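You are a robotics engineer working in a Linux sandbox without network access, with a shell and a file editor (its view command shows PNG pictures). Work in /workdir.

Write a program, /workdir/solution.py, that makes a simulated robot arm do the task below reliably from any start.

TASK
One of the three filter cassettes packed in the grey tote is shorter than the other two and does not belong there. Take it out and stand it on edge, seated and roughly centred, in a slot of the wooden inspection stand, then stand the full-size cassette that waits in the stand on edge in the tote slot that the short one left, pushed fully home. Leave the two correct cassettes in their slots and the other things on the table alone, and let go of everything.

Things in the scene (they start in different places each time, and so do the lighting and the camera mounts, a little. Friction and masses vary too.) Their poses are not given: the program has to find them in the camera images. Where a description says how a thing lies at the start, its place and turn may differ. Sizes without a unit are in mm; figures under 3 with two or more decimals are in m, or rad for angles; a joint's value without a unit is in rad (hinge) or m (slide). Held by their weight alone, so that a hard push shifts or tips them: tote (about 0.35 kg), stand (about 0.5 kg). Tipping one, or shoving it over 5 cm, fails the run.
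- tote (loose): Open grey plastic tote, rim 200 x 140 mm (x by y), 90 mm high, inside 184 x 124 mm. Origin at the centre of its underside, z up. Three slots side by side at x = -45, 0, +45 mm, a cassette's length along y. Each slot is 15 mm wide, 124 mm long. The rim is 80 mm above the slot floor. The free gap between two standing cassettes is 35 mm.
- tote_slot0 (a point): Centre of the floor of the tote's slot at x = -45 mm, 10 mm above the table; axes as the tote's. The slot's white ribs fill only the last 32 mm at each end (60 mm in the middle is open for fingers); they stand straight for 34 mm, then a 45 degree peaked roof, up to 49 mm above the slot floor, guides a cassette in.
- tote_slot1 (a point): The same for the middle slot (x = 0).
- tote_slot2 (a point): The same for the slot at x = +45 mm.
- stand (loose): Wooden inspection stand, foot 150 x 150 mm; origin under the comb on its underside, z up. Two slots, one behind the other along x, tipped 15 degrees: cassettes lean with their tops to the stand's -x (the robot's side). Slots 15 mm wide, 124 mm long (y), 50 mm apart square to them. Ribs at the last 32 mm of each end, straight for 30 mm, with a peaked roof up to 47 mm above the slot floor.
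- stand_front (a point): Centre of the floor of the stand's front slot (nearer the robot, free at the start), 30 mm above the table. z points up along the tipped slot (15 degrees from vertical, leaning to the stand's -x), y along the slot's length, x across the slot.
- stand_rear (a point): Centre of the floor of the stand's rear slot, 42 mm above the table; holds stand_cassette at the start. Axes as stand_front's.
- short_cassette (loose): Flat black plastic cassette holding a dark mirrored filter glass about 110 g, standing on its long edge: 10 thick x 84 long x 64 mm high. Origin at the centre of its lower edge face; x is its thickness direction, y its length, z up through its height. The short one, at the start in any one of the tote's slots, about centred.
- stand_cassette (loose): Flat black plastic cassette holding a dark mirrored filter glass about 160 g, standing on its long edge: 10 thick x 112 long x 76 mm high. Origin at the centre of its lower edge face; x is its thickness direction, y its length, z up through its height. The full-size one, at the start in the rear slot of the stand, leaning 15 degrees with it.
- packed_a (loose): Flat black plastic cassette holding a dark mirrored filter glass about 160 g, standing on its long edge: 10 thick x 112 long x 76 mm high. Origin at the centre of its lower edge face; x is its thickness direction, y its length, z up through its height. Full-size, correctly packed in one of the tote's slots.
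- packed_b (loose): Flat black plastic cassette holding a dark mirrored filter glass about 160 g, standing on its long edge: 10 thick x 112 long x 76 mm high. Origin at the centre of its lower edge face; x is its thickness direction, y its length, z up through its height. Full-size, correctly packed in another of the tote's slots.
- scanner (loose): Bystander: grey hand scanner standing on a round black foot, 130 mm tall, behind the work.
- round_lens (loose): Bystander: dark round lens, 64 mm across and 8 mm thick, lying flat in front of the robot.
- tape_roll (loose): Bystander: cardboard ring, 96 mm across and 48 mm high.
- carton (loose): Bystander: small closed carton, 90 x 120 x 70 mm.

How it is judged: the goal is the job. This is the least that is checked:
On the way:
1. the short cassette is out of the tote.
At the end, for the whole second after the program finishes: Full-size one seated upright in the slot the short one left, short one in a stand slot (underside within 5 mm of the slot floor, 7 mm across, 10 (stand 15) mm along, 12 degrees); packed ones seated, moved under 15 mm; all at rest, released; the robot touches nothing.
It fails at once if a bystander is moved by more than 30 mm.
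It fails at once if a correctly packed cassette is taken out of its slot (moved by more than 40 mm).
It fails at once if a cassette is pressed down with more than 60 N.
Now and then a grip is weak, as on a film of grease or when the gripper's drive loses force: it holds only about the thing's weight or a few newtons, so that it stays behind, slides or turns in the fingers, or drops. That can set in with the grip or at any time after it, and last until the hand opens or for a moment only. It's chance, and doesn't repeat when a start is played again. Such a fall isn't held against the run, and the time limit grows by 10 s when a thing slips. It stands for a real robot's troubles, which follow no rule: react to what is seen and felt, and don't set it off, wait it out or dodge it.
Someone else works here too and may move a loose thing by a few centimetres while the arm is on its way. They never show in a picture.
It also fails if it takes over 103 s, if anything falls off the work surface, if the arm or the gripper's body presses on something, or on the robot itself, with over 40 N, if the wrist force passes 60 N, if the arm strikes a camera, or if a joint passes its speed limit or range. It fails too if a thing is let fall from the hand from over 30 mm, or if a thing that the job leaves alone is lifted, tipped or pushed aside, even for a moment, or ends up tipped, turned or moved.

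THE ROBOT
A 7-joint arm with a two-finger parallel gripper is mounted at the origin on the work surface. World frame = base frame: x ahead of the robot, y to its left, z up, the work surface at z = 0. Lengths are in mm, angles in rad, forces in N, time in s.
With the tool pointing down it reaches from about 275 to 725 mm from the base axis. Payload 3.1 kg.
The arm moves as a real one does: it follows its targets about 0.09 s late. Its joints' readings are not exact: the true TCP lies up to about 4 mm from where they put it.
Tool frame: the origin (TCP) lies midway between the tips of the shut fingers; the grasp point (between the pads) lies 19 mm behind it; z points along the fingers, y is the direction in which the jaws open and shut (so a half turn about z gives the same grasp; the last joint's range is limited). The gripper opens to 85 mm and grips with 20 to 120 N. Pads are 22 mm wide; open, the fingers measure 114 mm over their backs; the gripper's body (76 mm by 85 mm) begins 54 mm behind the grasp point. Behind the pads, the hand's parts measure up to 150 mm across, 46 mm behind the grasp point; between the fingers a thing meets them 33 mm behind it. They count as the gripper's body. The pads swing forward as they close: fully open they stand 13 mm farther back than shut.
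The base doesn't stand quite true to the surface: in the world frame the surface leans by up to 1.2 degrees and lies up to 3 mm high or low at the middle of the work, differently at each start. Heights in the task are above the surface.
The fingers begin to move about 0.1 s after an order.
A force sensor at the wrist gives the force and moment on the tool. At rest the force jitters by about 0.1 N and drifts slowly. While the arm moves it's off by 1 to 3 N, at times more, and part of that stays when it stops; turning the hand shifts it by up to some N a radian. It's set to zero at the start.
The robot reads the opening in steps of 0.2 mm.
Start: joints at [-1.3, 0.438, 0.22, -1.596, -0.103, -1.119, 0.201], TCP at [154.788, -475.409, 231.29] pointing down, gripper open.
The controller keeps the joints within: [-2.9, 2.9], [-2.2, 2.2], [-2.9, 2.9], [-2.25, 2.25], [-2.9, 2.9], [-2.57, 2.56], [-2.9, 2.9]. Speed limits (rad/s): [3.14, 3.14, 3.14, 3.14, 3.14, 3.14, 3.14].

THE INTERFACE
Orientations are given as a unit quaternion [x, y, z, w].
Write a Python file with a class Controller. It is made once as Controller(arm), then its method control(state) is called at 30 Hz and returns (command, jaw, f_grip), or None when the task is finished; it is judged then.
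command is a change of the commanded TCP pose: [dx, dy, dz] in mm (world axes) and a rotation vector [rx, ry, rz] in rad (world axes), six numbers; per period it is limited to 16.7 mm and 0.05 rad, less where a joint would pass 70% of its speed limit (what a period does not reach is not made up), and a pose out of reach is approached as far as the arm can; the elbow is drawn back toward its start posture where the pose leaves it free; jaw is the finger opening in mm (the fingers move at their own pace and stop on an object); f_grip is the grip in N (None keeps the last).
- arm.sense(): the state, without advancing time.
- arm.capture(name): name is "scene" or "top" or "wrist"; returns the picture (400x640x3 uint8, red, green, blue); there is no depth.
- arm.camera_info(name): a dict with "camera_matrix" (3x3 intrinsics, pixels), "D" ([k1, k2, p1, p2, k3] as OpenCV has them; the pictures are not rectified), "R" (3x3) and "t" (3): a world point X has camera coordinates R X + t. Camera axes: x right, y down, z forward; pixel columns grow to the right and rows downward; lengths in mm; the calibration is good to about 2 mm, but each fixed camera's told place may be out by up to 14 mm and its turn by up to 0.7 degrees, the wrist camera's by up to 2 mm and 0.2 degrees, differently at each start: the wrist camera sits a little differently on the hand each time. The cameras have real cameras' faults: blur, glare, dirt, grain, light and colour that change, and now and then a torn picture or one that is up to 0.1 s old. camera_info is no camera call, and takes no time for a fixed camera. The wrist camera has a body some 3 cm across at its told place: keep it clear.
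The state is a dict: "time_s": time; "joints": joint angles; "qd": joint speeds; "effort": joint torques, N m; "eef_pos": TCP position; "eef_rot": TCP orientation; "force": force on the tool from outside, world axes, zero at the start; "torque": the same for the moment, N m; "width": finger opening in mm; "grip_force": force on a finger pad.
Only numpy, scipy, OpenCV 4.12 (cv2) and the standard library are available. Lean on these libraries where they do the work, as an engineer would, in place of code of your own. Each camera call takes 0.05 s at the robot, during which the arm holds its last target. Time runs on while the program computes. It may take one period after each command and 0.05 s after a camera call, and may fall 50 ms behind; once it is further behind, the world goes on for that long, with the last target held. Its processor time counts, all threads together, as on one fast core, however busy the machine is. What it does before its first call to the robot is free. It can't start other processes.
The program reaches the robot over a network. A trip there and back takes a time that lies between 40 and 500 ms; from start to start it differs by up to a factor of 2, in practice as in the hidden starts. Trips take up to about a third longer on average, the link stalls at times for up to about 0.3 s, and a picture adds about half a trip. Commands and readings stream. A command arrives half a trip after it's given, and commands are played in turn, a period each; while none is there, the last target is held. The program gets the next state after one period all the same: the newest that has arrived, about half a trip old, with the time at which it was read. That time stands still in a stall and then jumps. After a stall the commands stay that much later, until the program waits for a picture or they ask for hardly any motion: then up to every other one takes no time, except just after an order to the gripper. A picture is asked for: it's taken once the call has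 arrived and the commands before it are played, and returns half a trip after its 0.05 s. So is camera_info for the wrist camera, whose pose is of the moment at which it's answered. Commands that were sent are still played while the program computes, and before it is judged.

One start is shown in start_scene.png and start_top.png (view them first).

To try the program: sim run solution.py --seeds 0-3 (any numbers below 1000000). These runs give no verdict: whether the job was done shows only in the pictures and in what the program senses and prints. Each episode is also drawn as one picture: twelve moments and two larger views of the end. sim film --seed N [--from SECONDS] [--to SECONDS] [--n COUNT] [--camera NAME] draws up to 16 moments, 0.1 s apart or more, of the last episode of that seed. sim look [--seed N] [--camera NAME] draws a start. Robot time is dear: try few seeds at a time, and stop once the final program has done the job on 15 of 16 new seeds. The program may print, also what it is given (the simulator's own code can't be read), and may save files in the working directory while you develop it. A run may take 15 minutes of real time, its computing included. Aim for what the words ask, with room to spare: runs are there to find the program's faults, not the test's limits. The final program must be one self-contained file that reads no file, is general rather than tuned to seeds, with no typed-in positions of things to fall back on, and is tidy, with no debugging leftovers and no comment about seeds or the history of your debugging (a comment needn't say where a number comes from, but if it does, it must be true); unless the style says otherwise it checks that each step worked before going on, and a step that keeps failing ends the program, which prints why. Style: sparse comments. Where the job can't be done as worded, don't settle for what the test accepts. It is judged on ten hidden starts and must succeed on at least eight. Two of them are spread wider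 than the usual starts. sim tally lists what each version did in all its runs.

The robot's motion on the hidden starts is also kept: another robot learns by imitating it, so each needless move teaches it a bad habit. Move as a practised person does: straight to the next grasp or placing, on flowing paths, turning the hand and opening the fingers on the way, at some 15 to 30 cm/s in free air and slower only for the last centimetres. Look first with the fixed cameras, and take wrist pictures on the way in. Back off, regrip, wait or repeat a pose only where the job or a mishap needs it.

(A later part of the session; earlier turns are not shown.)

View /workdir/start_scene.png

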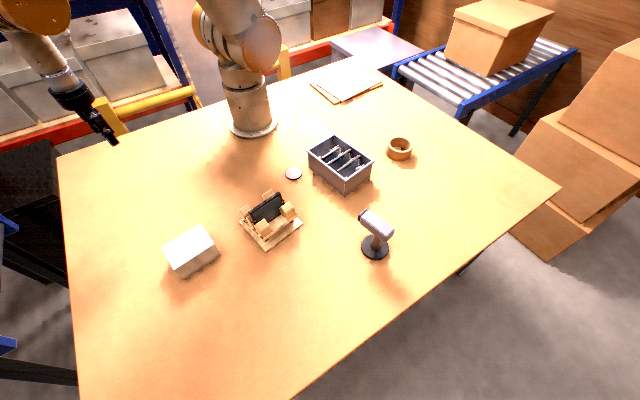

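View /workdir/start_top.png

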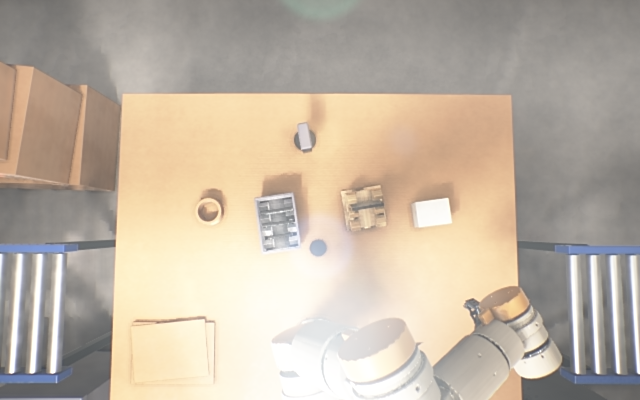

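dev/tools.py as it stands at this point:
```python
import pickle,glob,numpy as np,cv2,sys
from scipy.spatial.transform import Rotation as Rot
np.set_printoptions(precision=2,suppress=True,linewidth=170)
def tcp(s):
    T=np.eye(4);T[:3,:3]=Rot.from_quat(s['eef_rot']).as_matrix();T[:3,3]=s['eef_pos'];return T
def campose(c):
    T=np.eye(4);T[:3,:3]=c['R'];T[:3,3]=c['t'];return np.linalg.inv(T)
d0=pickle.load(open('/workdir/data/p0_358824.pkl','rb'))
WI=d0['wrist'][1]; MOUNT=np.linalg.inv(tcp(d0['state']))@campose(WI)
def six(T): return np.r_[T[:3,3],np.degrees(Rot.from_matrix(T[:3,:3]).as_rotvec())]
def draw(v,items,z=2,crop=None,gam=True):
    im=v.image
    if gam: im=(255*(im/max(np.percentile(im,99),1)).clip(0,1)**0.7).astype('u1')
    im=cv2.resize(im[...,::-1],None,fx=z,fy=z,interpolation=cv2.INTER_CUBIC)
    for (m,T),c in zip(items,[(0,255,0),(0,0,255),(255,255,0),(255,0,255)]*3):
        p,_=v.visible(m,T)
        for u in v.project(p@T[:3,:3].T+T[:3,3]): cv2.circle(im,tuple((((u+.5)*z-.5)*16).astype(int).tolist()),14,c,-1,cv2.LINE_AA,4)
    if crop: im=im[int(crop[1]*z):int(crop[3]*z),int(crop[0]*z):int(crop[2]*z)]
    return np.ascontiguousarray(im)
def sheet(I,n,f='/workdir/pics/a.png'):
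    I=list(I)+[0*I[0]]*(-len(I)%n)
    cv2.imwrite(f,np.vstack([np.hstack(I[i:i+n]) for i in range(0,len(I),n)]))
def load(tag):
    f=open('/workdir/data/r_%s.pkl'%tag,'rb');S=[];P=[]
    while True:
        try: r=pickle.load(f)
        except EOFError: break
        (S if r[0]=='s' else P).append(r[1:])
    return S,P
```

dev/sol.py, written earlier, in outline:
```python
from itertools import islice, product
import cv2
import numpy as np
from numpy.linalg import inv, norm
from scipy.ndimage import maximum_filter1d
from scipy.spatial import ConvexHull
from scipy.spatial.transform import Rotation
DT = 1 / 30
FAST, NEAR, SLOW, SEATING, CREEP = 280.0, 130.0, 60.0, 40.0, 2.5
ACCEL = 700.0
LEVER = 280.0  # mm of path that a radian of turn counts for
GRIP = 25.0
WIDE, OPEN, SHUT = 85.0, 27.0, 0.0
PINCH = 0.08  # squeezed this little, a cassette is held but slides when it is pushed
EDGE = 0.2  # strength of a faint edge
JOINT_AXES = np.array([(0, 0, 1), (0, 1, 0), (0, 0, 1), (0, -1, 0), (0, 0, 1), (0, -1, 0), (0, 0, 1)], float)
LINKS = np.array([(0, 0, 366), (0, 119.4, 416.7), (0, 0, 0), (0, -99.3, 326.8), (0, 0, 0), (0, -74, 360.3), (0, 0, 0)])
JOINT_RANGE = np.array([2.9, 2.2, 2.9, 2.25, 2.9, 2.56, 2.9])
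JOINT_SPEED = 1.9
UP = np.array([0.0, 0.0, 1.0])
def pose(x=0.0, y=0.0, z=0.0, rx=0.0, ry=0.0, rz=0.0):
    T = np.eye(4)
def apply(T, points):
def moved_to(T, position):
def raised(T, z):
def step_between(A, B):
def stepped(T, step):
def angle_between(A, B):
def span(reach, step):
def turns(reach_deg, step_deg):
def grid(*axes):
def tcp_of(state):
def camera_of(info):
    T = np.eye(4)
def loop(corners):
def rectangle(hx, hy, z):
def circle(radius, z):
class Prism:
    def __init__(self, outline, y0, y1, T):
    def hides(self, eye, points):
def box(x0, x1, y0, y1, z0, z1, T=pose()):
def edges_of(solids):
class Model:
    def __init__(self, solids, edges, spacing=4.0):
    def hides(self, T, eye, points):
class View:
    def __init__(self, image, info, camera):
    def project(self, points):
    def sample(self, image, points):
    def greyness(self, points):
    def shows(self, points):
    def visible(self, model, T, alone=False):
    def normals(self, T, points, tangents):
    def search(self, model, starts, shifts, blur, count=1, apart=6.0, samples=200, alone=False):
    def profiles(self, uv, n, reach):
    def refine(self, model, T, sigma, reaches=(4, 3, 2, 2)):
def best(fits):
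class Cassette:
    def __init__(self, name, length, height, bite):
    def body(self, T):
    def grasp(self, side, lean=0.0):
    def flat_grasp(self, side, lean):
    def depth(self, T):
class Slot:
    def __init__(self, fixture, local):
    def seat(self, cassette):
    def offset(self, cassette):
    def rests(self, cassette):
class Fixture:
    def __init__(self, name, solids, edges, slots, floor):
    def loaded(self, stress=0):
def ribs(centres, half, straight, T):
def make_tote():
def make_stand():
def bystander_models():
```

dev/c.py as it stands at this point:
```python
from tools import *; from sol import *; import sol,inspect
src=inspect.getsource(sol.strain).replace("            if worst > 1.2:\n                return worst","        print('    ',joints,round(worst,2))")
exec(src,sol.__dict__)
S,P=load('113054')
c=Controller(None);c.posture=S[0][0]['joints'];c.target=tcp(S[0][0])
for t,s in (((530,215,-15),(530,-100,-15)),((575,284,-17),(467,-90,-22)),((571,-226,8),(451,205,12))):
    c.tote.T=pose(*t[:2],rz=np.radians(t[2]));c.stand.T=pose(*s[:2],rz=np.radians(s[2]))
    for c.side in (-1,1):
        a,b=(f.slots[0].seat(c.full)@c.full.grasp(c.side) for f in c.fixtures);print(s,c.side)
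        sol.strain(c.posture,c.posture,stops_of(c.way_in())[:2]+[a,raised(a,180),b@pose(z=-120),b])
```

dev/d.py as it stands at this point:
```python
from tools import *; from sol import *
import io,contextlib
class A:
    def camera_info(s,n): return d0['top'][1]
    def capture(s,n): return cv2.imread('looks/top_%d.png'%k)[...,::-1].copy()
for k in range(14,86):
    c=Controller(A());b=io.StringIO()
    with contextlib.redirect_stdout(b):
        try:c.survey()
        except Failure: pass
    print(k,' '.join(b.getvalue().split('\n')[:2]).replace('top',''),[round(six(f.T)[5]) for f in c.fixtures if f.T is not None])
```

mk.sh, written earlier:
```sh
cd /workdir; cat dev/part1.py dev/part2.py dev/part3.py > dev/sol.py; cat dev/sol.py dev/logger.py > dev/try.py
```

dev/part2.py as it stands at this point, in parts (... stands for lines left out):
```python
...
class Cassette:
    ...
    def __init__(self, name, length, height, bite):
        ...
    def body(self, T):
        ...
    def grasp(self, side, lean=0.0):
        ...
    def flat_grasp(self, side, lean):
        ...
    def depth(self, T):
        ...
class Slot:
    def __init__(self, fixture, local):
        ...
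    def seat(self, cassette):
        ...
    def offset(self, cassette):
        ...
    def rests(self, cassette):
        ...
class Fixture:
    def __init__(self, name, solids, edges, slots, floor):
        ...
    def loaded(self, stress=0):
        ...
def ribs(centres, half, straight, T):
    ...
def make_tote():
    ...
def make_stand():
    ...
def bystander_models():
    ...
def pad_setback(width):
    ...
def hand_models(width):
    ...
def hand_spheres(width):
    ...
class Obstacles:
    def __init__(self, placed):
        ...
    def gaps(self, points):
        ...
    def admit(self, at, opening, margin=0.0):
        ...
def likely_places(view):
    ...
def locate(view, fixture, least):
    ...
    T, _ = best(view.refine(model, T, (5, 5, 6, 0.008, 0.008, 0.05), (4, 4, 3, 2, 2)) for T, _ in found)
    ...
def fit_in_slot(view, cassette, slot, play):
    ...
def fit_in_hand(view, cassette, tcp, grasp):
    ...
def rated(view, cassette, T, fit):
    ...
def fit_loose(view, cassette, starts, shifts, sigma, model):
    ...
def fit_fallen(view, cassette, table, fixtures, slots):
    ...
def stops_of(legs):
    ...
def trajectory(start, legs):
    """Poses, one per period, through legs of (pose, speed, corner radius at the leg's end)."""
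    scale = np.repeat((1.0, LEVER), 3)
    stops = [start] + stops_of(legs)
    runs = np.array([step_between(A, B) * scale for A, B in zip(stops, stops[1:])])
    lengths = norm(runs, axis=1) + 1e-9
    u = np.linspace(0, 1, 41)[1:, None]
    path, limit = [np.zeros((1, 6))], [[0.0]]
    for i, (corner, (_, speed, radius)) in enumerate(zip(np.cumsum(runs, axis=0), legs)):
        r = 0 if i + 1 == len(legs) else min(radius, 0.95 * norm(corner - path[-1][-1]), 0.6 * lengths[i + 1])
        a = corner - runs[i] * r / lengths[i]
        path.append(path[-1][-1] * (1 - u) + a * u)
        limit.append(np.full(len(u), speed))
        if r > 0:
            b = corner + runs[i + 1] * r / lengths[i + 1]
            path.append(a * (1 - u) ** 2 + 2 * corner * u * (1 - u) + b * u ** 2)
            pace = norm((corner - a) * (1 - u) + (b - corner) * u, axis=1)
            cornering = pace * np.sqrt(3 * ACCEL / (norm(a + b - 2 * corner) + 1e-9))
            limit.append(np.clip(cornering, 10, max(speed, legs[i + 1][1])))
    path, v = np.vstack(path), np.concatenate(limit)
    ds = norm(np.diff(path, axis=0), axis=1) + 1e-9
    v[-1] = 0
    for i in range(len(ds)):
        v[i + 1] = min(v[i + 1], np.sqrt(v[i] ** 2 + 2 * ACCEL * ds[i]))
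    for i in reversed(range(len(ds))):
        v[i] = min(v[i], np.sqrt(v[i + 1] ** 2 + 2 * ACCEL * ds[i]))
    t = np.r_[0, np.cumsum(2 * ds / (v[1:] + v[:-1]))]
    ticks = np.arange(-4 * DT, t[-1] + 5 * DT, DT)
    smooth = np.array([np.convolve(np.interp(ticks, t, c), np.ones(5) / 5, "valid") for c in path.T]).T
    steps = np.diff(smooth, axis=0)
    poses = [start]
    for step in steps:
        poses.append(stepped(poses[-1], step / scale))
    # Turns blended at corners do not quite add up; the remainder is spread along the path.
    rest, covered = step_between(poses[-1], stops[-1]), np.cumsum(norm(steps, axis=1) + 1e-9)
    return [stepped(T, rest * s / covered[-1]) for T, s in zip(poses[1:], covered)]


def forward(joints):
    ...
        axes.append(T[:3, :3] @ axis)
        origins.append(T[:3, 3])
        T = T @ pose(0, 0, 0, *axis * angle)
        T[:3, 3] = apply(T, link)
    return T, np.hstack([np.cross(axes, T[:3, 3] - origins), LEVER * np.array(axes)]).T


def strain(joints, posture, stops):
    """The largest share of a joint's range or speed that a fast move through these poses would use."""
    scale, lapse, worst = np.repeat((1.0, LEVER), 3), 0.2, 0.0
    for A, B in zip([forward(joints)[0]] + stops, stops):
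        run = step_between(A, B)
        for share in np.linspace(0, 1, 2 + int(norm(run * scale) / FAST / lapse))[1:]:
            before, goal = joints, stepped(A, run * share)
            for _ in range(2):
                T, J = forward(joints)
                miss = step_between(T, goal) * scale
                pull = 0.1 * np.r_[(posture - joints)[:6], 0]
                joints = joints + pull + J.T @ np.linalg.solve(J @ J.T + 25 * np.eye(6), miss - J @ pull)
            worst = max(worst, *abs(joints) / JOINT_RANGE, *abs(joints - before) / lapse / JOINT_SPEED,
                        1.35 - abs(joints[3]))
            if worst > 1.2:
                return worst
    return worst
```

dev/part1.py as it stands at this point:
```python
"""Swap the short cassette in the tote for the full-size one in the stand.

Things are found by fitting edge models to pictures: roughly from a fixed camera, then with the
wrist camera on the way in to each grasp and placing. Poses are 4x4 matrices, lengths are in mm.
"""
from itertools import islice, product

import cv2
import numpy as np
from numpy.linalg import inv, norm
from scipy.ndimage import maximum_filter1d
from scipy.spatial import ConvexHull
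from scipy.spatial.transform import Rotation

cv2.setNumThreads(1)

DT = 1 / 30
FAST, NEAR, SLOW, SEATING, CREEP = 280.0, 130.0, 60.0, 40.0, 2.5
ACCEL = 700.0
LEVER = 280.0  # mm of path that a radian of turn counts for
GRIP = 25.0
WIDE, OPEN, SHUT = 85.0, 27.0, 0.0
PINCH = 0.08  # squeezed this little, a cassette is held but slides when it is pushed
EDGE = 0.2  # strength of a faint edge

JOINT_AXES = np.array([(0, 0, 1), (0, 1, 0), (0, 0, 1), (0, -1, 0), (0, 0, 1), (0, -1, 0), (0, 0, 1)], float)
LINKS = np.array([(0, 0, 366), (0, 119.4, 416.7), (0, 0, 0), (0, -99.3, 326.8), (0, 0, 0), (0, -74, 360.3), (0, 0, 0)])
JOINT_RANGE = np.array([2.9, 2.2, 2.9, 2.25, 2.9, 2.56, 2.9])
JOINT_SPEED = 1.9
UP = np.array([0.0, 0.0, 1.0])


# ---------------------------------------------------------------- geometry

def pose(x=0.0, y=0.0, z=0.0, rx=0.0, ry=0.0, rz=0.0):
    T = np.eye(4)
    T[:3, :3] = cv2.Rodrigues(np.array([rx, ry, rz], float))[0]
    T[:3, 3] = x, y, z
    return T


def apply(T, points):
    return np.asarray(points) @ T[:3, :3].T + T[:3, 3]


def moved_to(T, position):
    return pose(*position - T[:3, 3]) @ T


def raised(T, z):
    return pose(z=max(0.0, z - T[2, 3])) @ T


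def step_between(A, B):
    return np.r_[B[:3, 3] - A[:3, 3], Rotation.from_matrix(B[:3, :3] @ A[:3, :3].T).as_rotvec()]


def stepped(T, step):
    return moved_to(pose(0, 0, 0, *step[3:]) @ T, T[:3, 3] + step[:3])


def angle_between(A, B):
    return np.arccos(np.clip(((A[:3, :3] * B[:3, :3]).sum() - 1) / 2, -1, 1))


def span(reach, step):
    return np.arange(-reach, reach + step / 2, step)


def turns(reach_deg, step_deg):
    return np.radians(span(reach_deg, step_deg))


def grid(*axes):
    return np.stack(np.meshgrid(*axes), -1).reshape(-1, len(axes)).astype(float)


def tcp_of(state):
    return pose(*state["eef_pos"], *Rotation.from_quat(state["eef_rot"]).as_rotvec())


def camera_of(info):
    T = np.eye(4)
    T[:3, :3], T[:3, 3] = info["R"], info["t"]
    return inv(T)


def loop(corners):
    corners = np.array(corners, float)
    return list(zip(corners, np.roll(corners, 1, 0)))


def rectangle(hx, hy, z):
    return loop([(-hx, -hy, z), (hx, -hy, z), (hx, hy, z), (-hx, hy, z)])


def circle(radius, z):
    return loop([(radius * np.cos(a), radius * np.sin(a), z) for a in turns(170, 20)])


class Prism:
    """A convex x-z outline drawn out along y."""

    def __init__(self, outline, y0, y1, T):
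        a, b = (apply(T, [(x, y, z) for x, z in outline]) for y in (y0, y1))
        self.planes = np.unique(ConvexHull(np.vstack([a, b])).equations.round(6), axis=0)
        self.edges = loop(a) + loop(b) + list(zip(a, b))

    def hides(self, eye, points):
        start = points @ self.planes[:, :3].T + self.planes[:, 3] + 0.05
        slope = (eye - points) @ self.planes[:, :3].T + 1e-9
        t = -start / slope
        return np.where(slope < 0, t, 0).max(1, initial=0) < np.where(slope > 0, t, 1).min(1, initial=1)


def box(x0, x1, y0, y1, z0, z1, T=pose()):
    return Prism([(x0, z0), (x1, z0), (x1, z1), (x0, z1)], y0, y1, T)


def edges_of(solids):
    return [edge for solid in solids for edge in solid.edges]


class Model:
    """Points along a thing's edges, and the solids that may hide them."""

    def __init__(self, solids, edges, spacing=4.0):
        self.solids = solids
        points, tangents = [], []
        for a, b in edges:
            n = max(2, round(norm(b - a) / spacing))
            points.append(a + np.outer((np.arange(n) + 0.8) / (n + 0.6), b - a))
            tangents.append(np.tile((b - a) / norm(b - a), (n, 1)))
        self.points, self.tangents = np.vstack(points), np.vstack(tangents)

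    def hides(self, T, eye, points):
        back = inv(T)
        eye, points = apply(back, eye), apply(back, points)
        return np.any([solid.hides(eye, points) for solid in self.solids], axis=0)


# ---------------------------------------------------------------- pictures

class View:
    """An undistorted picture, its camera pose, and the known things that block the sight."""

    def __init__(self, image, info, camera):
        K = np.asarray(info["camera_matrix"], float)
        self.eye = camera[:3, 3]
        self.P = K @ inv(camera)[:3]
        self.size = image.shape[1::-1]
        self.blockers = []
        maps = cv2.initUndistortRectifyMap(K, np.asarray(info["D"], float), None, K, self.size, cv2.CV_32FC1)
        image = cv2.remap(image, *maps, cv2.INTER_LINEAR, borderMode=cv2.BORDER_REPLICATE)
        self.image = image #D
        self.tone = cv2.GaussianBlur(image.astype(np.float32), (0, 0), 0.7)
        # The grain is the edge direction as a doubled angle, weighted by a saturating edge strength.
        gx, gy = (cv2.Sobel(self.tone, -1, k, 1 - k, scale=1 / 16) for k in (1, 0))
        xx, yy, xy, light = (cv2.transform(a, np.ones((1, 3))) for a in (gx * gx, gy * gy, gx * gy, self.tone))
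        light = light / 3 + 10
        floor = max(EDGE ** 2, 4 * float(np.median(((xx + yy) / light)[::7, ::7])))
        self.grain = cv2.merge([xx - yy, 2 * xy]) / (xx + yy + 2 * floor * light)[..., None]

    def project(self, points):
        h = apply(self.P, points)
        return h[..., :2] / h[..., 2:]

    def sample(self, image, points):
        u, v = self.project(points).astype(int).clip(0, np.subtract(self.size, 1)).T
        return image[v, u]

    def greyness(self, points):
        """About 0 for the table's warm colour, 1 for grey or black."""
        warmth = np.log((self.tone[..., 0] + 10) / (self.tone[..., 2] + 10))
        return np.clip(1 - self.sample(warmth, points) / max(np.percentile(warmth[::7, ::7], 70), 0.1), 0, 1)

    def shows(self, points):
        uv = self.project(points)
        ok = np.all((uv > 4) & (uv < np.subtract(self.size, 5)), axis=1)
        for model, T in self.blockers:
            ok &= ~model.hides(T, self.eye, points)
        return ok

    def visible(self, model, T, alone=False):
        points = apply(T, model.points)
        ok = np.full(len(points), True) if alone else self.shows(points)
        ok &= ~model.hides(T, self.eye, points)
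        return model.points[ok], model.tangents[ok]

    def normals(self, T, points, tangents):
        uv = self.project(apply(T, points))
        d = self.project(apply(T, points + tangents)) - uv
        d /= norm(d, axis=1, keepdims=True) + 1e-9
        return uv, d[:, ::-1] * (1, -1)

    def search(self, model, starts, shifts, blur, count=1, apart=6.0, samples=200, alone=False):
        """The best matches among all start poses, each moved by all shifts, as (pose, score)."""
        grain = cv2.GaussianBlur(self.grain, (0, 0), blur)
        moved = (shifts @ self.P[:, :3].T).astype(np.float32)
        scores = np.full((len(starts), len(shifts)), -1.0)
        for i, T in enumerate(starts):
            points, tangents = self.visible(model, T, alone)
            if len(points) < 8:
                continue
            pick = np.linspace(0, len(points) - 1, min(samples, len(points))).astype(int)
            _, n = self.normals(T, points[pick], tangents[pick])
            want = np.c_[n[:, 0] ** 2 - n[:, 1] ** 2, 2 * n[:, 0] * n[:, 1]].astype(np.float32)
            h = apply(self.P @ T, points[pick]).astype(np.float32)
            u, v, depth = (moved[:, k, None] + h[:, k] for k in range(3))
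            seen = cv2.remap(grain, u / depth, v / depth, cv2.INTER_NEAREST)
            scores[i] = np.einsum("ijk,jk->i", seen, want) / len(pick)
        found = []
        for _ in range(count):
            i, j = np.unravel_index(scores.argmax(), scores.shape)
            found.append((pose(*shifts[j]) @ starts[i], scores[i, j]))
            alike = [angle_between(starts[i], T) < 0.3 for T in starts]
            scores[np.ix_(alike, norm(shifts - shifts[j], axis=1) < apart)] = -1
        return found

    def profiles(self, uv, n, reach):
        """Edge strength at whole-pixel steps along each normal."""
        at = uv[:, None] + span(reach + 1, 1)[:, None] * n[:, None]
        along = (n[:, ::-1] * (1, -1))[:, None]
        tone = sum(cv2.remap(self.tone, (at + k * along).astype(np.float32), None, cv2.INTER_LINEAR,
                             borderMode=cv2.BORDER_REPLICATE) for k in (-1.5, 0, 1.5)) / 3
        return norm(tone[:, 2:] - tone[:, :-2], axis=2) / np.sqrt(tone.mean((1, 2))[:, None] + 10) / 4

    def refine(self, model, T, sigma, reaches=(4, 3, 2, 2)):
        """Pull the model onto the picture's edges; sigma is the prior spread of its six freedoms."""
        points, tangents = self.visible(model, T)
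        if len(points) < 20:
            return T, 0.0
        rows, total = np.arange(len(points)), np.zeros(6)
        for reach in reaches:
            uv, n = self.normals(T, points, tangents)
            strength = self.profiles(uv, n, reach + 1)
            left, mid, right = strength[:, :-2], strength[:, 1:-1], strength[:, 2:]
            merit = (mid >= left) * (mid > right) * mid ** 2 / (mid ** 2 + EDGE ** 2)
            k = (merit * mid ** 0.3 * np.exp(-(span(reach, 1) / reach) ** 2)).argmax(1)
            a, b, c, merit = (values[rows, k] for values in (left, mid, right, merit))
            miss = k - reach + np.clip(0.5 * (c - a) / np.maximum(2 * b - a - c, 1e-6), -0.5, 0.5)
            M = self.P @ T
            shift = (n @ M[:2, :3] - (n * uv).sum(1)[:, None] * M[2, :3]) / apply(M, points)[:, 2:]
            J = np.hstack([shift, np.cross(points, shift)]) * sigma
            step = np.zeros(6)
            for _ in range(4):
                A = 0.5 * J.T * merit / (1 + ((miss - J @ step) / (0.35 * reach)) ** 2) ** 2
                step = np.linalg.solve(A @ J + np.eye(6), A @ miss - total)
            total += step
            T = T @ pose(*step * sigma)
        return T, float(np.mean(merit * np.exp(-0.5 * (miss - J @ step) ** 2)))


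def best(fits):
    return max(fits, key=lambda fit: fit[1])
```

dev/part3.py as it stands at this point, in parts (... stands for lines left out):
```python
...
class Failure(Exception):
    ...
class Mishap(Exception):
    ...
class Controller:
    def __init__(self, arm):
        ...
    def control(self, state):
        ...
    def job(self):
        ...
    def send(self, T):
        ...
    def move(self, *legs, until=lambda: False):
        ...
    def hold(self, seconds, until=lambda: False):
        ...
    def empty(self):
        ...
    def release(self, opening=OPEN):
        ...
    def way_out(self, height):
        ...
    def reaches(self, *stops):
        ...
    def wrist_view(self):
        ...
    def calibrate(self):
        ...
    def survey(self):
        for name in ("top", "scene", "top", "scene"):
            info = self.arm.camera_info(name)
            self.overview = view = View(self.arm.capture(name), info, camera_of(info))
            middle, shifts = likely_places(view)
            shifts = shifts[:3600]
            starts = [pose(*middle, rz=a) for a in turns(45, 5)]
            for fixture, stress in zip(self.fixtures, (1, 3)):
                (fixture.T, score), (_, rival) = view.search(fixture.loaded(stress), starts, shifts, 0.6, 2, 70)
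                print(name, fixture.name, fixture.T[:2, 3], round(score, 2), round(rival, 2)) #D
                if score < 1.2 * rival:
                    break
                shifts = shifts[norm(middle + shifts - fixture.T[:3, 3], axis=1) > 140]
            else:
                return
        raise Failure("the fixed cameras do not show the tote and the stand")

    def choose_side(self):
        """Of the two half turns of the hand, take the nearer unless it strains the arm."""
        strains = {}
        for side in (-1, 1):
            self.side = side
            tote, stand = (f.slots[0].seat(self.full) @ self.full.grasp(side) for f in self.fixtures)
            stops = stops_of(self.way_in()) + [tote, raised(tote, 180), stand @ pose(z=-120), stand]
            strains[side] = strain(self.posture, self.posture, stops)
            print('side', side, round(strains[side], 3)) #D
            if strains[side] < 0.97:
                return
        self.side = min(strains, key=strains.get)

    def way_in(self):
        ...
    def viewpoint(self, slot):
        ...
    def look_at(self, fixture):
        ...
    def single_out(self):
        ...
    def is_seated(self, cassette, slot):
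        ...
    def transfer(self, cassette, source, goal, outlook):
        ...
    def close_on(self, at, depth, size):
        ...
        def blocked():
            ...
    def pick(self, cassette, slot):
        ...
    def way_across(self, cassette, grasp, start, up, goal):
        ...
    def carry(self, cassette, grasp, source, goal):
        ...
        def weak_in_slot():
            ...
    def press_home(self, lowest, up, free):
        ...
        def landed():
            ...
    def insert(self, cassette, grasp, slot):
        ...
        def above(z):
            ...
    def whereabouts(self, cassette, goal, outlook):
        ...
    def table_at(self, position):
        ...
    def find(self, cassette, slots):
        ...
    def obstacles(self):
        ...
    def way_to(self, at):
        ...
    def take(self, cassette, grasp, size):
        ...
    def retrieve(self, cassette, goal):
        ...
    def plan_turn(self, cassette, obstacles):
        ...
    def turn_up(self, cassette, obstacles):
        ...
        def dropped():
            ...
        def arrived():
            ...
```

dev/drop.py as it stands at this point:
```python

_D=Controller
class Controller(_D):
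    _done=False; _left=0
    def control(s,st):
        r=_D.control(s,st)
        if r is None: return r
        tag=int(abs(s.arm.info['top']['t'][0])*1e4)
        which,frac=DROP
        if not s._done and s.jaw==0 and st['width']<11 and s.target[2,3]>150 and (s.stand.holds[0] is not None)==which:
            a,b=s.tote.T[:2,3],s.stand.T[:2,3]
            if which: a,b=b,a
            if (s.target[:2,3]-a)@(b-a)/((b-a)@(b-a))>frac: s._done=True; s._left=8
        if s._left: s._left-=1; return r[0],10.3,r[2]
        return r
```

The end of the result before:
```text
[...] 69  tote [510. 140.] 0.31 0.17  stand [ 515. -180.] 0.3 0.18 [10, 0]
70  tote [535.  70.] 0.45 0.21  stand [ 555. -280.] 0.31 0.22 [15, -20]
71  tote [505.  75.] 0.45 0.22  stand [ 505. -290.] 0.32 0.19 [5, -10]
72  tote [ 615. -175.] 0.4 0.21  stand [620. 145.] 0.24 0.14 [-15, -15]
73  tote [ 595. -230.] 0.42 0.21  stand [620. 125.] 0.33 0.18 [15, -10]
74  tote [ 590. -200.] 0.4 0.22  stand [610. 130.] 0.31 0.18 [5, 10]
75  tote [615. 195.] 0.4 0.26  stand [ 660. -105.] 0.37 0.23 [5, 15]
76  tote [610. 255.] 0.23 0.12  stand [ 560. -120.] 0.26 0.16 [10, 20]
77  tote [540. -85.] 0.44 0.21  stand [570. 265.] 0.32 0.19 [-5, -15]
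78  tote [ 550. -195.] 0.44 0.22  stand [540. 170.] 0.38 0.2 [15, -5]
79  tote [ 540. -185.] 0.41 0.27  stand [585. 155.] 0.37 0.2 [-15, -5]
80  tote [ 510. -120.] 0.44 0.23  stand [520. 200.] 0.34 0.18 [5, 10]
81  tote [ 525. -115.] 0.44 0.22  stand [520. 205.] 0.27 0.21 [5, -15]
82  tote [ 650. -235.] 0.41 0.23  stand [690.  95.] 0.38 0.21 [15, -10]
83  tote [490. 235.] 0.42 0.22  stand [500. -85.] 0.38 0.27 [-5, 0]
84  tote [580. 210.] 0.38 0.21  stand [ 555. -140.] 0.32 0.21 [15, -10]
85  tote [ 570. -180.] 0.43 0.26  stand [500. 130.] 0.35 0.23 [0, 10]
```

```bash
cd /workdir; sim run dev/try.py --seeds 67 | tee -a log.txt | tee o.txt; cat > dev/jt.py <<'E'
from tools import *
S,P=load(sys.argv[1]); a,b=map(float,sys.argv[2:4])
for i,(s,T,j) in enumerate(S):
    if a<s['time_s']<b and i%int(sys.argv[4])==0: print(round(s['time_s'],1),s['joints'],s['eef_pos'].round(),tcp(s)[:3,2],'|',T[:3,3].round(),T[:3,2],s['force'].round(),round(s['width']))
E
python3 dev/jt.py $(awk '/TAG/{print $2}' o.txt) 8 26 9
```

```text
seed 67: ran (35.53 s, 1.57 s of it while the program computed)
  peaks (forces smoothed over 0.04 s; joint_speed as a share of its limit): {'wrist_N': 12.61, 'joint_speed': 0.34}
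  printed:
    TAG 270561
    pads [-2.49  0.3  -0.18] 0.89
    top tote [ 495. -260.] 0.37 0.24
    top stand [480.  65.] 0.42 0.23
    side -1 1.484
    side 1 1.694
       tote [-8.9 -3.8 -4.8] [485.8, -263.0, -4.8] [-0.   0.3 -7.3] 0.71
       shortness [ 0.42 -0.66 -0.68]
       grip 8.5 9.4 30 [ 0.8 -0.5 -1.7]
         hand ([1.1, -0.0, -0.0], 0.86) ([1.0, 0.2, 2.7], 0.84)
       stand [ 2.6 -4.4  3. ] [473.0, 57.4, -1.8] [ 0.6 -0.3 -5.5] 0.65
       seat 16.4 True -0.6 4.3
       stand [-0.5 -0.5  0.4] [472.4, 56.9, -1.4] [ 0.9 -0.3 -5.4] 0.67
         slot short [-4.2  0.2 -0. ] [1.25 0.43]
         slot full- [-1.6  0.3 -0. ] [1.37 0.52]
       grip 22.1 10.0 8 [ 3.4 -1.9  4.3]
         hand ([1.4, -0.1, 0.1], 0.7) ([2.2, -0.4, 1.1], 0.8)
       tote [ 0.4 -0.7  1.2] [486.1, -263.8, -3.6] [ 0.3  0.4 -7.4] 0.74
       seat 30.4 True -0.7 4.8
       tote [-0.3  1.2 -0.8] [486.0, -262.6, -4.4] [ 1.1  0.4 -7.2] 0.77
         slot full- [ 0.7  1.  -0. ] [1.38 0.59]
    Done: both cassettes are seen seated.
seed 67 drawn, picture: /workdir/pics/film_26_67.png
1 run
8.1 [-0.54  0.75  0.17 -1.73 -0.18 -0.69  1.42] [ 440. -262.   46.] [-0.01  0.   -1.  ] | [ 441. -260.   44.] [-0.01 -0.   -1.  ] [ 1. -0. -1.] 27
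8.4 [-0.54  0.75  0.16 -1.73 -0.18 -0.68  1.42] [ 441. -260.   44.] [-0.01 -0.   -1.  ] | [ 441. -260.   44.] [-0.01 -0.   -1.  ] [ 1. -0. -0.] 11
8.6 [-0.53  0.75  0.16 -1.73 -0.18 -0.68  1.42] [ 441. -260.   44.] [-0.01 -0.   -1.  ] | [ 441. -260.   63.] [-0.01 -0.   -1.  ] [ 0. -0. -1.] 9
8.9 [-0.53  0.75  0.16 -1.73 -0.18 -0.68  1.42] [ 440. -260.   44.] [-0.01 -0.   -1.  ] | [ 441. -260.  113.] [-0.01 -0.   -1.  ] [ 1. -0. -2.] 9
9.3 [-0.53  0.75  0.16 -1.72 -0.17 -0.69  1.42] [ 439. -259.   46.] [-0.01  0.   -1.  ] | [ 439. -239.  169.] [ 0.01 -0.   -1.  ] [ 0.  0. -3.] 9
9.6 [-0.54  0.67  0.17 -1.7  -0.16 -0.78  1.4 ] [ 442. -258.   88.] [-0.01 -0.   -1.  ] | [ 431. -165.  177.] [ 0.07 -0.01 -1.  ] [ 0. -1. -3.] 9
9.8 [-0.54  0.61  0.18 -1.67 -0.14 -0.88  1.39] [ 443. -259.  129.] [-0. -0. -1.] | [422. -84. 179.] [ 0.13 -0.01 -0.99] [ 1. -1. -1.] 9
10.2 [-0.49  0.48  0.18 -1.74 -0.1  -0.91  1.43] [ 436. -219.  173.] [ 0.02 -0.   -1.  ] | [413.  -3. 182.] [ 0.2  -0.02 -0.98] [ 2. -1. -1.] 9
10.5 [-0.31  0.37  0.14 -1.92 -0.06 -0.77  1.55] [ 428. -140.  178.] [ 0.09 -0.01 -1.  ] | [407.  58. 182.] [ 0.24 -0.02 -0.97] [ 1.  0. -1.] 9
10.8 [-0.12  0.29  0.11 -2.05 -0.07 -0.66  1.72] [420. -69. 180.] [ 0.14 -0.01 -0.99] | [411.  67. 163.] [ 0.25 -0.02 -0.97] [ 0.  0. -2.] 9
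11.1 [ 0.19  0.23  0.05 -2.17 -0.16 -0.54  2.04] [410.  18. 183.] [ 0.21 -0.02 -0.98] | [411.  67. 162.] [ 0.25 -0.02 -0.97] [ 1.  1. -1.] 9
12.8 [ 0.45  0.32 -0.08 -2.2  -0.24 -0.4   2.25] [411.  67. 162.] [ 0.25 -0.02 -0.97] | [414.  63. 153.] [ 0.26 -0.02 -0.97] [ 1.  0. -1.] 9
13.1 [ 0.45  0.32 -0.08 -2.2  -0.24 -0.4   2.25] [411.  67. 162.] [ 0.25 -0.02 -0.97] | [424.  60. 117.] [ 0.26 -0.01 -0.96] [ 1.  0. -1.] 9
13.4 [ 0.46  0.32 -0.08 -2.2  -0.23 -0.39  2.24] [413.  67. 161.] [ 0.26 -0.02 -0.97] | [430.  59.  97.] [ 0.26 -0.01 -0.96] [ 0.  0. -1.] 9
13.7 [ 0.45  0.41 -0.12 -2.2  -0.2  -0.28  2.2 ] [424.  63. 134.] [ 0.27 -0.01 -0.96] | [433.  59.  86.] [ 0.26 -0.01 -0.96] [-1. -1. -1.] 9
14.0 [ 0.46  0.52 -0.14 -2.2  -0.18 -0.18  2.18] [428.  59. 100.] [ 0.26 -0.02 -0.97] | [436.  59.  74.] [ 0.26 -0.01 -0.96] [ 0. -0. -2.] 9
14.3 [ 0.46  0.56 -0.15 -2.19 -0.15 -0.15  2.16] [432.  60.  90.] [ 0.26 -0.01 -0.96] | [438.  59.  68.] [ 0.26 -0.01 -0.96] [ 0. -0. -1.] 10
14.5 [ 0.46  0.58 -0.15 -2.19 -0.13 -0.13  2.14] [434.  60.  82.] [ 0.26 -0.01 -0.96] | [438.  59.  67.] [ 0.26 -0.01 -0.96] [ 0. -0. -2.] 10
14.9 [ 0.46  0.62 -0.16 -2.17 -0.1  -0.1   2.11] [438.  60.  69.] [ 0.26 -0.01 -0.96] | [438.  59.  67.] [ 0.26 -0.01 -0.96] [ 1. -0. -2.] 10
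15.1 [ 0.46  0.63 -0.16 -2.17 -0.08 -0.1   2.09] [439.  59.  68.] [ 0.27 -0.01 -0.96] | [438.  59.  66.] [ 0.26 -0.01 -0.96] [ 0. -0. -2.] 10
15.5 [ 0.46  0.63 -0.16 -2.16 -0.05 -0.1   2.06] [439.  59.  67.] [ 0.27 -0.01 -0.96] | [438.  59.  65.] [ 0.26 -0.01 -0.96] [ 0. -0. -2.] 10
15.8 [ 0.47  0.64 -0.17 -2.15 -0.03 -0.11  2.04] [439.  59.  66.] [ 0.26 -0.01 -0.96] | [439.  59.  64.] [ 0.26 -0.01 -0.96] [ 0.  0. -2.] 10
16.1 [ 0.47  0.64 -0.17 -2.15 -0.01 -0.11  2.02] [439.  59.  66.] [ 0.26 -0.01 -0.96] | [439.  59.  64.] [ 0.26 -0.01 -0.96] [ 0.  0. -1.] 10
16.3 [ 0.47  0.64 -0.17 -2.15  0.   -0.11  2.01] [439.  59.  65.] [ 0.26 -0.01 -0.96] | [439.  59.  63.] [ 0.26 -0.01 -0.96] [0. 1. 2.] 10
16.7 [ 0.47  0.65 -0.17 -2.14  0.02 -0.11  1.99] [439.  59.  64.] [ 0.26 -0.01 -0.96] | [439.  59.  63.] [ 0.26 -0.01 -0.96] [-3.  2.  9.] 10
17.0 [ 0.47  0.65 -0.18 -2.14  0.03 -0.11  1.98] [439.  59.  64.] [ 0.26 -0.01 -0.96] | [439.  59.  63.] [ 0.26 -0.01 -0.96] [-2.  1.  9.] 10
17.3 [ 0.47  0.65 -0.18 -2.13  0.04 -0.11  1.97] [440.  59.  63.] [ 0.26 -0.01 -0.96] | [439.  59.  63.] [ 0.26 -0.01 -0.96] [-2.  1.  9.] 10
17.6 [ 0.47  0.65 -0.18 -2.13  0.05 -0.12  1.96] [440.  59.  63.] [ 0.26 -0.01 -0.96] | [436.  59.  73.] [ 0.26 -0.01 -0.96] [ 1.  0. -0.] 27
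17.9 [ 0.47  0.65 -0.18 -2.13  0.06 -0.12  1.95] [439.  59.  63.] [ 0.26 -0.01 -0.96] | [426.  59. 110.] [ 0.26 -0.01 -0.96] [ 1.  0. -0.] 27
18.2 [ 0.48  0.66 -0.18 -2.13  0.07 -0.12  1.94] [439.  59.  63.] [ 0.26 -0.01 -0.96] | [436.  63. 144.] [ 0.26 -0.01 -0.96] [ 1. -0. -0.] 27
18.5 [ 0.49  0.62 -0.2  -2.13  0.07 -0.16  1.94] [434.  58.  77.] [ 0.26 -0.02 -0.97] | [465.  68. 157.] [ 0.26 -0.01 -0.96] [ 0.  0. -1.] 27
18.8 [ 0.55  0.51 -0.24 -2.12  0.06 -0.28  1.96] [423.  60. 118.] [ 0.26 -0.01 -0.97] | [466.  68. 158.] [ 0.26 -0.01 -0.96] [ 0.  0. -1.] 27
20.3 [ 0.5   0.48 -0.21 -1.97 -0.   -0.46  1.99] [466.  69. 158.] [ 0.26 -0.01 -0.96] | [468.  63. 149.] [ 0.26 -0.01 -0.96] [ 0. -0. -0.] 27
20.6 [ 0.5   0.48 -0.21 -1.97 -0.   -0.46  1.99] [466.  69. 157.] [ 0.26 -0.01 -0.96] | [476.  55. 113.] [ 0.26 -0.01 -0.96] [ 0. -0. -0.] 27
20.8 [ 0.5   0.48 -0.21 -1.97 -0.   -0.45  1.99] [466.  69. 157.] [ 0.26 -0.01 -0.96] | [480.  55.  96.] [ 0.26 -0.01 -0.96] [ 0. -0. -0.] 27
21.3 [ 0.42  0.53 -0.17 -2.    0.   -0.36  1.95] [473.  55. 125.] [ 0.26 -0.01 -0.96] | [484.  55.  83.] [ 0.26 -0.01 -0.96] [ 1. -1.  1.] 27
21.5 [ 0.41  0.58 -0.16 -2.01  0.01 -0.31  1.95] [477.  54. 107.] [ 0.26 -0.01 -0.96] | [484.  55.  83.] [ 0.26 -0.01 -0.96] [ 0.  0. -0.] 27
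21.9 [ 0.39  0.63 -0.15 -2.01  0.01 -0.26  1.94] [482.  54.  85.] [ 0.26 -0.01 -0.97] | [484.  55.  83.] [ 0.26 -0.01 -0.96] [ 1. -0. -0.] 27
22.1 [ 0.39  0.64 -0.15 -2.01  0.01 -0.25  1.94] [483.  54.  82.] [ 0.26 -0.01 -0.96] | [484.  55.  83.] [ 0.26 -0.01 -0.96] [ 3. -2.  4.] 10
22.4 [ 0.39  0.64 -0.15 -2.01  0.01 -0.25  1.94] [483.  54.  83.] [ 0.26 -0.01 -0.96] | [478.  55. 105.] [ 0.26 -0.01 -0.96] [ 1. -1.  0.] 10
22.7 [ 0.39  0.64 -0.15 -2.    0.01 -0.25  1.94] [483.  55.  83.] [ 0.26 -0.01 -0.96] | [464.  56. 157.] [ 0.26 -0.01 -0.96] [-0. -0. -1.] 10
23.0 [ 0.39  0.62 -0.15 -2.    0.01 -0.27  1.94] [481.  55.  90.] [ 0.26 -0.01 -0.97] | [451.  29. 199.] [ 0.24 -0.01 -0.97] [ 2. -0. -3.] 10
23.3 [ 0.43  0.51 -0.17 -2.01  0.   -0.38  1.96] [469.  56. 134.] [ 0.26 -0.01 -0.96] | [448. -47. 196.] [ 0.17 -0.01 -0.98] [ 2. -0. -3.] 10
23.7 [ 0.43  0.36 -0.19 -1.98 -0.01 -0.56  1.94] [452.  45. 195.] [ 0.26 -0.01 -0.97] | [ 446. -129.  189.] [ 0.11 -0.   -0.99] [ 0.  0. -0.] 10
23.9 [ 0.2   0.34 -0.13 -1.93  0.03 -0.67  1.73] [448. -20. 202.] [ 0.21 -0.01 -0.98] | [ 444. -209.  183.] [ 0.04 -0.   -1.  ] [ 1.  1. -0.] 10
24.2 [ 0.02  0.38 -0.09 -1.87  0.05 -0.75  1.57] [447. -80. 197.] [ 0.15 -0.01 -0.99] | [ 442. -255.  171.] [-0. -0. -1.] [ 1. -0. -2.] 10
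24.6 [-0.28  0.49 -0.03 -1.69  0.04 -0.9   1.37] [ 444. -186.  188.] [ 0.06 -0.   -1.  ] | [ 442. -257.  152.] [-0.01 -0.   -1.  ] [ 1.  0. -3.] 10
24.9 [-0.42  0.57  0.02 -1.57 -0.01 -0.99  1.3 ] [ 443. -250.  180.] [ 0.01 -0.   -1.  ] | [ 442. -257.  152.] [-0.01 -0.   -1.  ] [ 0. -1. -1.] 10
```

```bash
cd /workdir; python3 - <<'E'
s=open('dev/part2.py').read()
i=s.index("def strain(")
s=s[:i]+'''def joint_step(joints, posture, goal):
    """A step toward a TCP pose like the controller's: drawn to the posture, swivelling at the elbow's limit."""
    T, J = forward(joints)
    miss = step_between(T, goal) * PATH_SCALE
    pull = 0.08 * np.r_[(posture - joints)[:6], 0]
    step = pull + J.T @ np.linalg.solve(J @ J.T + 25 * np.eye(6), miss - J @ pull)
    excess = abs(joints[3] + step[3]) - 0.965 * JOINT_RANGE[3]
    if excess > 0:
        swivel = np.linalg.svd(J)[2][-1]
        step -= swivel * np.sign(joints[3]) * excess * swivel[3] / (swivel[3] ** 2 + 1e-3)
    return step


def strain(joints, posture, stops):
    """The largest share of a joint's range or speed that a fast move through these poses would use."""
    lapse, worst = 0.2, 0.0
    for A, B in zip([forward(joints)[0]] + stops, stops):
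        run = step_between(A, B)
        for share in np.linspace(0, 1, 2 + int(norm(run * PATH_SCALE) / FAST / lapse))[1:]:
            before = joints
            for _ in range(2):
                joints = joints + joint_step(joints, posture, stepped(A, run * share))
            stretch = 1.35 - abs(joints[3])
            worst = max(worst, stretch, *abs(joints) / JOINT_RANGE, *abs(joints - before) / lapse / JOINT_SPEED)
            if worst > 1.3:
                return worst
    return worst


'''
s=s.replace("    scale = np.repeat((1.0, LEVER), 3)\n","").replace("* scale for","* PATH_SCALE for").replace("step / scale","step / PATH_SCALE")
open('dev/part2.py','w').write(s)
s=open('dev/part1.py').read()
s=s.replace("GRIP = 25.0","PATH_SCALE = np.repeat((1.0, LEVER), 3)\nGRIP = 25.0")
open('dev/part1.py','w').write(s)
s=open('dev/part3.py').read()
s=s.replace("""                (fixture.T, score), (_, rival) = view.search(fixture.loaded(stress), starts, shifts, 0.6, 2, 70)
""","""                model, nearby = fixture.loaded(stress), grid(span(8, 2), span(8, 2), [0])
                found = [view.search(model, [T @ pose(rz=a) for a in turns(6, 2)], nearby, 0.5, samples=600)[0]
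                         for T, _ in view.search(model, starts, shifts, 0.6, 5, 70)]
                fixture.T, score = best(found)
                rival = max((s for T, s in found if norm((T - fixture.T)[:3, 3]) > 50), default=0.0)
""")
s=s.replace("if score < 1.2 * rival:","if score < max(1.2 * rival, 0.15):")
s=s.replace("[tote, raised(tote, 180), stand @ pose(z=-120), stand]","[tote] * 12 + [raised(tote, 180)] + [stand @ pose(z=-120)] * 8 + [stand]")
open('dev/part3.py','w').write(s)
E
sh dev/mk.sh; OMP_NUM_THREADS=1 python3 dev/a.py | sed 's/np.float64//g' | grep -v -e fallen -e array
cat > dev/c.py <<'E'
from tools import *; from sol import *
import io,contextlib
S,P=load('113054')
c=Controller(None);c.posture=S[0][0]['joints'];c.target=tcp(S[0][0]);r=np.random.default_rng(0);R=[]
for i in range(120):
    k=r.choice([-1,1]);x=r.uniform(450,660);y=r.uniform(-140,140)
    c.tote.T=pose(x+r.uniform(-25,25),y+170*k,rz=r.uniform(-.45,.45));c.stand.T=pose(x+r.uniform(-25,25),y-170*k,rz=r.uniform(-.45,.45))
    b=io.StringIO()
    with contextlib.redirect_stdout(b): c.choose_side()
    o=[float(l.split()[-1]) for l in b.getvalue().splitlines()];R.append(c.side)
    if min(o)>.97: print(six(c.tote.T)[[0,1,5]].round(),six(c.stand.T)[[0,1,5]].round(),np.array(o))
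print(np.mean(np.array(R)>0))
for f in ['d1','d2','d4']+glob.glob('data/p0*'):
    if f[:2]=='da': im,ci=pickle.load(open(f,'rb'))['scene']
    else: p=load(f)[1][-1];im,ci=p[0][1],p[1]['scene'];print('truth',p[0][4]['tote'][:2,3],p[0][4]['stand'][:2,3])
    class A:
        def camera_info(s,n): return ci
        def capture(s,n): return im
    try: Controller(A()).survey()
    except Failure: print('fail')
E
OMP_NUM_THREADS=1 python3 dev/c.py;  OMP_NUM_THREADS=1 python3 dev/d.py | sed 's/\[[^]]*\]//g' | awk '{printf "%s:%.1f,%.1f ",$1,$3/($4+.001),$6/($7+.001)}'
```

```text
[553.7   14.6    0.92   5.75  89.88  -4.11] 0.841257937682263 1.006759772
[-0.06 -0.53 -0.85] [[  0.32   0.78  -0.53]
 [480.64 150.95  40.31]]
1.0020900380000002 {('strain', 5, (0.9)): 2, ('strain', 5, (0.8)): 1, ('strain', 9, (0.9)): 4, ('strain', 12, 1.2): 10, ('strain', 12, (1.1)): 4, ('strain', 12, (1.0)): 2}
[561.71 -60.65  32.3   -0.01   0.2    0.07] 0.8336431858021299 1.1686230539999998
0.2094981330000003 {}
[634.59 193.57  65.09 -88.97   9.48  -8.88] 0.6872304311275153 1.227671634
[ 0.14  0.7  -0.7 ] [[ -0.1   -0.7   -0.71]
 [423.95 266.28  55.23]]
0.439113227 {('strain', 5, 1.2): 4, ('strain', 5, (0.7)): 2, ('strain', 5, (1.0)): 1, ('strain', 5, (0.9)): 1, ('strain', 9, (1.1)): 1, ('strain', 9, (1.0)): 1}
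[464.81 -26.21   5.57  -3.43  90.26   4.07] 0.7060050385132066 1.2865122090000005
the short cassette lies where the hand cannot right it
2.4722288289999996 {('strain', 5, 1.2): 3, ('strain', 5, (0.8)): 2, ('strain', 9, (1.1)): 49, ('strain', 9, (1.2)): 31}
0.2916666666666667
truth [ 578.79 -144.78] [601.75 193.55]
top tote [ 572. -142.] 0.56 0.24
top stand [593. 207.] 0.59 0.25
truth [558.19 144.55] [ 597.75 -228.52]
top tote [582. 133.] 0.63 0.37
top stand [ 579. -235.] 0.4 0.4
scene tote [582. 133.] 0.63 0.37
scene stand [ 579. -235.] 0.4 0.4
top tote [582. 133.] 0.63 0.37
top stand [ 579. -235.] 0.4 0.4
scene tote [582. 133.] 0.63 0.37
scene stand [ 579. -235.] 0.4 0.4
fail
truth [ 488.23 -292.26] [541.54  72.22]
top tote [ 495. -300.] 0.45 0.24
top stand [540.  63.] 0.42 0.19
top tote [478. 248.] 0.69 0.35
top stand [495. -63.] 0.45 0.16
top tote [ 628. -108.] 0.62 0.35
top stand [638. 260.] 0.55 0.17
14:1.9,1.7 15:1.7,1.5 16:1.8,4.0 17:1.7,2.4 18:1.7,2.0 19:1.8,2.3 20:1.5,2.0 21:1.8,5.8 22:1.9,1.8 23:1.7,1.4 24:1.8,1.7 25:2.1,1.5 26:2.0,2.3 27:1.4,1.9 28:1.5,1.9 29:1.9,2.3 30:1.7,1.9 31:1.5,1.9 32:2.3,1.6 33:2.0,2.4 34:1.5,1.5 35:1.4,1.4 36:1.6,1.3 37:1.7,1.9 38:1.9,1.8 39:1.8,2.0 40:1.9,2.4 41:1.4,1.6 42:1.7,2.0 43:1.9,3.2 44:1.9,2.1 45:1.8,1.9 46:1.6,1.7 47:1.7,3.3 48:1.7,3.5 49:1.6,1.9 50:1.7,1.9 51:2.0,2.2 52:2.1,3.0 53:1.8,3.1 54:1.9,1.5 55:1.7,4.7 56:2.1,3.0 57:1.8,6.6 58:1.7,1.7 59:1.9,1.8 60:1.6,2.9 61:1.7,1.9 62:1.6,1.6 63:1.8,1.9 64:2.0,2.5 65:1.7,2.8 66:1.7,1.5 67:1.7,2.5 68:1.8,2.8 69:1.7,1.6 70:1.8,2.1 71:2.0,1.8 72:2.0,2.0 73:1.7,1.9 74:1.8,1.8 75:2.0,1.3 76:1.8,1.8 77:1.9,4.8 78:1.8,2.8 79:1.8,2.4 80:1.9,2.0 81:1.6,2.3 82:1.7,2.1 83:1.7,1.6 84:1.9,1.6 85:1.7,2.1
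```

```bash
cd /workdir; sed -i 's/s.stand.holds\[0\] is not None/s.stand.slots[0].holds is not None/' dev/drop.py
cat > dev/rd.sh <<'E'
(cat dev/try.py; echo "DROP=($2,$3)"; cat dev/drop.py) > dev/try_drop.py; sim run dev/try_drop.py --seeds $1 | tee -a log_drop.txt | awk '/^seed|peaks|TAG/{print;next} /Mishap/{p=1} p'
E
sh dev/rd.sh 7 0 0.25; sh dev/rd.sh 8 1 0.3;  sh dev/rd.sh 10 1 0.75
```

```text
seed 7: ran (43.57 s, 3.08 s of it while the program computed)
  peaks (forces smoothed over 0.04 s; joint_speed as a share of its limit): {'wrist_N': 17.01, 'joint_speed': 0.27}
    TAG 321228
    Mishap with the short cassette: it left the fingers.
    10.3167 [582.   6. 175.]
       tote [63.2 13.6 -5.5] [643.5, -141.9, -8.6] [ 0.9 -0.4 -5.4] 0.28
         fallen [([386.0, -26.0, -5.0], 0.17), ([592.0, -40.0, 33.0], 0.59), ([592.0, -30.0, 33.0], 0.45), ([604.0, -39.0, 26.0], 0.2), ([624.0, -123.0, 49.0], -0.2), ([581.0, 123.0, 69.0], -0.19)]
       approach 16.3 [ 0.6  2.7 -4.5  0.   0.   0.5] 0.87
       grip 18.4 9.4 29 [-1.3 -0.7  0.3]
         hand ([-0.2, 0.1, -0.1], 0.82) ([-1.2, 2.6, 1.7], 0.87)
       stand [1.9 3.5 5.5] [600.9, 196.1, 1.9] [ 1.2 -0.1 10.8] 0.78
       seat 26.1 True -1.8 4.1
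       stand [ 1.2 -1.1  0.2] [602.3, 195.3, 2.1] [ 1.2 -0.1 10.8] 0.77
         slot short [-5.5  0.2 -0. ] [1.32 0.47]
         slot full- [-2.  -3.  -0.1] [1.41 0.65]
       grip 31.0 9.6 32 [ 0.5 -0.4 -1.3]
         hand ([0.8, 0.0, 0.2], 0.75) ([1.6, -0.1, -0.5], 0.91)
       tote [-1.8 -0.6 -0.2] [577.0, -144.9, -3.8] [ 1.4 -0.5 -9.5] 0.7
       seat 39.2 True -0.5 5.0
       tote [ 0.9 -0.2  1.1] [577.8, -145.2, -2.7] [ 1.5 -0.1 -9.5] 0.71
         slot full- [-0.2 -0.7 -0. ] [1.26 0.58]
    Done: both cassettes are seen seated.
seed 7 drawn, picture: /workdir/pics/film_27_7.png
1 run
seed 8: ran (43.18 s, 2.87 s of it while the program computed)
  peaks (forces smoothed over 0.04 s; joint_speed as a share of its limit): {'wrist_N': 20.4, 'joint_speed': 0.26}
    TAG 445652
    Mishap with the full-size cassette: it left the fingers.
    23.225 [549. -50. 187.]
         fallen [([375.0, 24.0, 1.0], 0.09), ([563.0, -71.0, 31.0], 0.73), ([558.0, -75.0, 47.0], 0.43), ([559.0, -79.0, 29.0], 0.18), ([530.0, 77.0, 154.0], -0.2), ([615.0, -171.0, 76.0], -0.2)]
       approach 29.0 [-0.3  0.8  2.4  0.   0.7  0.4] 0.45
       grip 31.1 9.6 30 [-0.6  0.7 -0.3]
         hand ([-0.5, 0.0, -0.1], 0.74) ([0.4, 0.8, 1.2], 0.82)
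       tote [-0.8 -1.5 -0.3] [558.9, 145.1, -3.8] [0.1 0.3 9.5] 0.79
       seat 38.6 True -1.2 5.1
       tote [-1.   0.6  0.1] [557.8, 145.5, -3.7] [-0.3  0.6  9.5] 0.77
         slot full- [1.1 0.9 0. ] [1.43 0.59]
    Done: both cassettes are seen seated.
seed 8 drawn, picture: /workdir/pics/film_28_8.png
1 run
seed 10: ran (47.07 s, 5.75 s of it while the program computed)
  peaks (forces smoothed over 0.04 s; joint_speed as a share of its limit): {'wrist_N': 10.47, 'joint_speed': 0.38}
    TAG 203283
    Mishap with the short cassette: the grip went weak.
    9.95 [627. 172.  50.]
       tote [-0.9 -2.   0.1] [583.3, 184.1, -2.0] [ -0.1   0.3 -12.2] 0.72
         slot short [3.5 4.3 0. ] [1.39 0.6 ]
       grip 14.7 10.0 4 [-0.1  0.  -1.7]
         hand ([0.7, 0.1, -0.0], 0.63) ([2.1, 1.9, 0.1], 0.87)
       stand [ 8.9 -2.  -1.8] [553.6, -157.5, -4.0] [ 0.4  0.1 11.2] 0.67
       seat 21.8 True 0.9 4.3
       stand [ 1.3 -0.7  2.3] [555.1, -158.0, -1.7] [ 1.   0.5 11.5] 0.7
         slot short [-4.5 -0.  -0. ] [1.36 0.5 ]
         slot full- [-2.1  2.8 -0. ] [1.37 0.5 ]
       grip 26.7 10.0 6 [-0.4 -1.2 -2.7]
    Mishap with the full-size cassette: it left the fingers.
    30.4333 [624. 155. 179.]
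       tote [0.3 0.3 1.4] [583.6, 184.4, -0.7] [ -0.2   0.1 -11.8] 0.7
         slot full- [ 3.7 -5.6  0. ] [0.54 0.03]
       tote [ 0.1 -0.1  0.1] [583.7, 184.3, -0.6] [ -0.3   0.  -11.8] 0.68
         slot full- [ 4.1 -5.3  0. ] [0.56 0.08]
       tote [-0.6  1.1 -1.2] [583.4, 185.5, -1.8] [  0.2   0.3 -11.8] 0.67
         fallen [([701.0, 140.0, 8.0], 0.02), ([576.0, 111.0, 33.0], 0.0), ([575.0, 113.0, 52.0], 0.07), ([701.0, 153.0, 21.0], 0.01), ([631.0, 172.0, 88.0], 0.4)]
       tote [-0.4 -1.6  0.6] [582.7, 184.0, -1.2] [  0.    1.  -12.1] 0.7
         fallen [([508.0, 282.0, 2.0], 0.03), ([483.0, 222.0, 36.0], 0.02), ([561.0, 268.0, 58.0], 0.09), ([482.0, 230.0, 27.0], -0.01), ([633.0, 177.0, 49.0], 0.42)]
       tote [ 1.2  1.  -0.1] [584.1, 184.7, -1.4] [  0.4   1.  -12.1] 0.85
         fallen [([719.0, 168.0, -0.0], 0.0), ([472.0, 209.0, 35.0], 0.01), ([455.0, 180.0, 58.0], 0.0), ([460.0, 208.0, 45.0], -0.05), ([625.0, 171.0, 88.0], 0.3)]
       tote [-1.3  0.5 -0.6] [582.9, 185.4, -1.9] [  0.5   0.9 -11.8] 0.68
         fallen [([694.0, 198.0, -1.0], 0.02), ([676.0, 170.0, 41.0], 0.45), ([677.0, 170.0, 49.0], 0.53), ([588.0, 106.0, 31.0], -0.06), ([623.0, 173.0, 45.0], 0.34)]
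    Giving up: the full-size cassette is nowhere to be seen.
seed 10 drawn, picture: /workdir/pics/film_29_10.png
1 run
```

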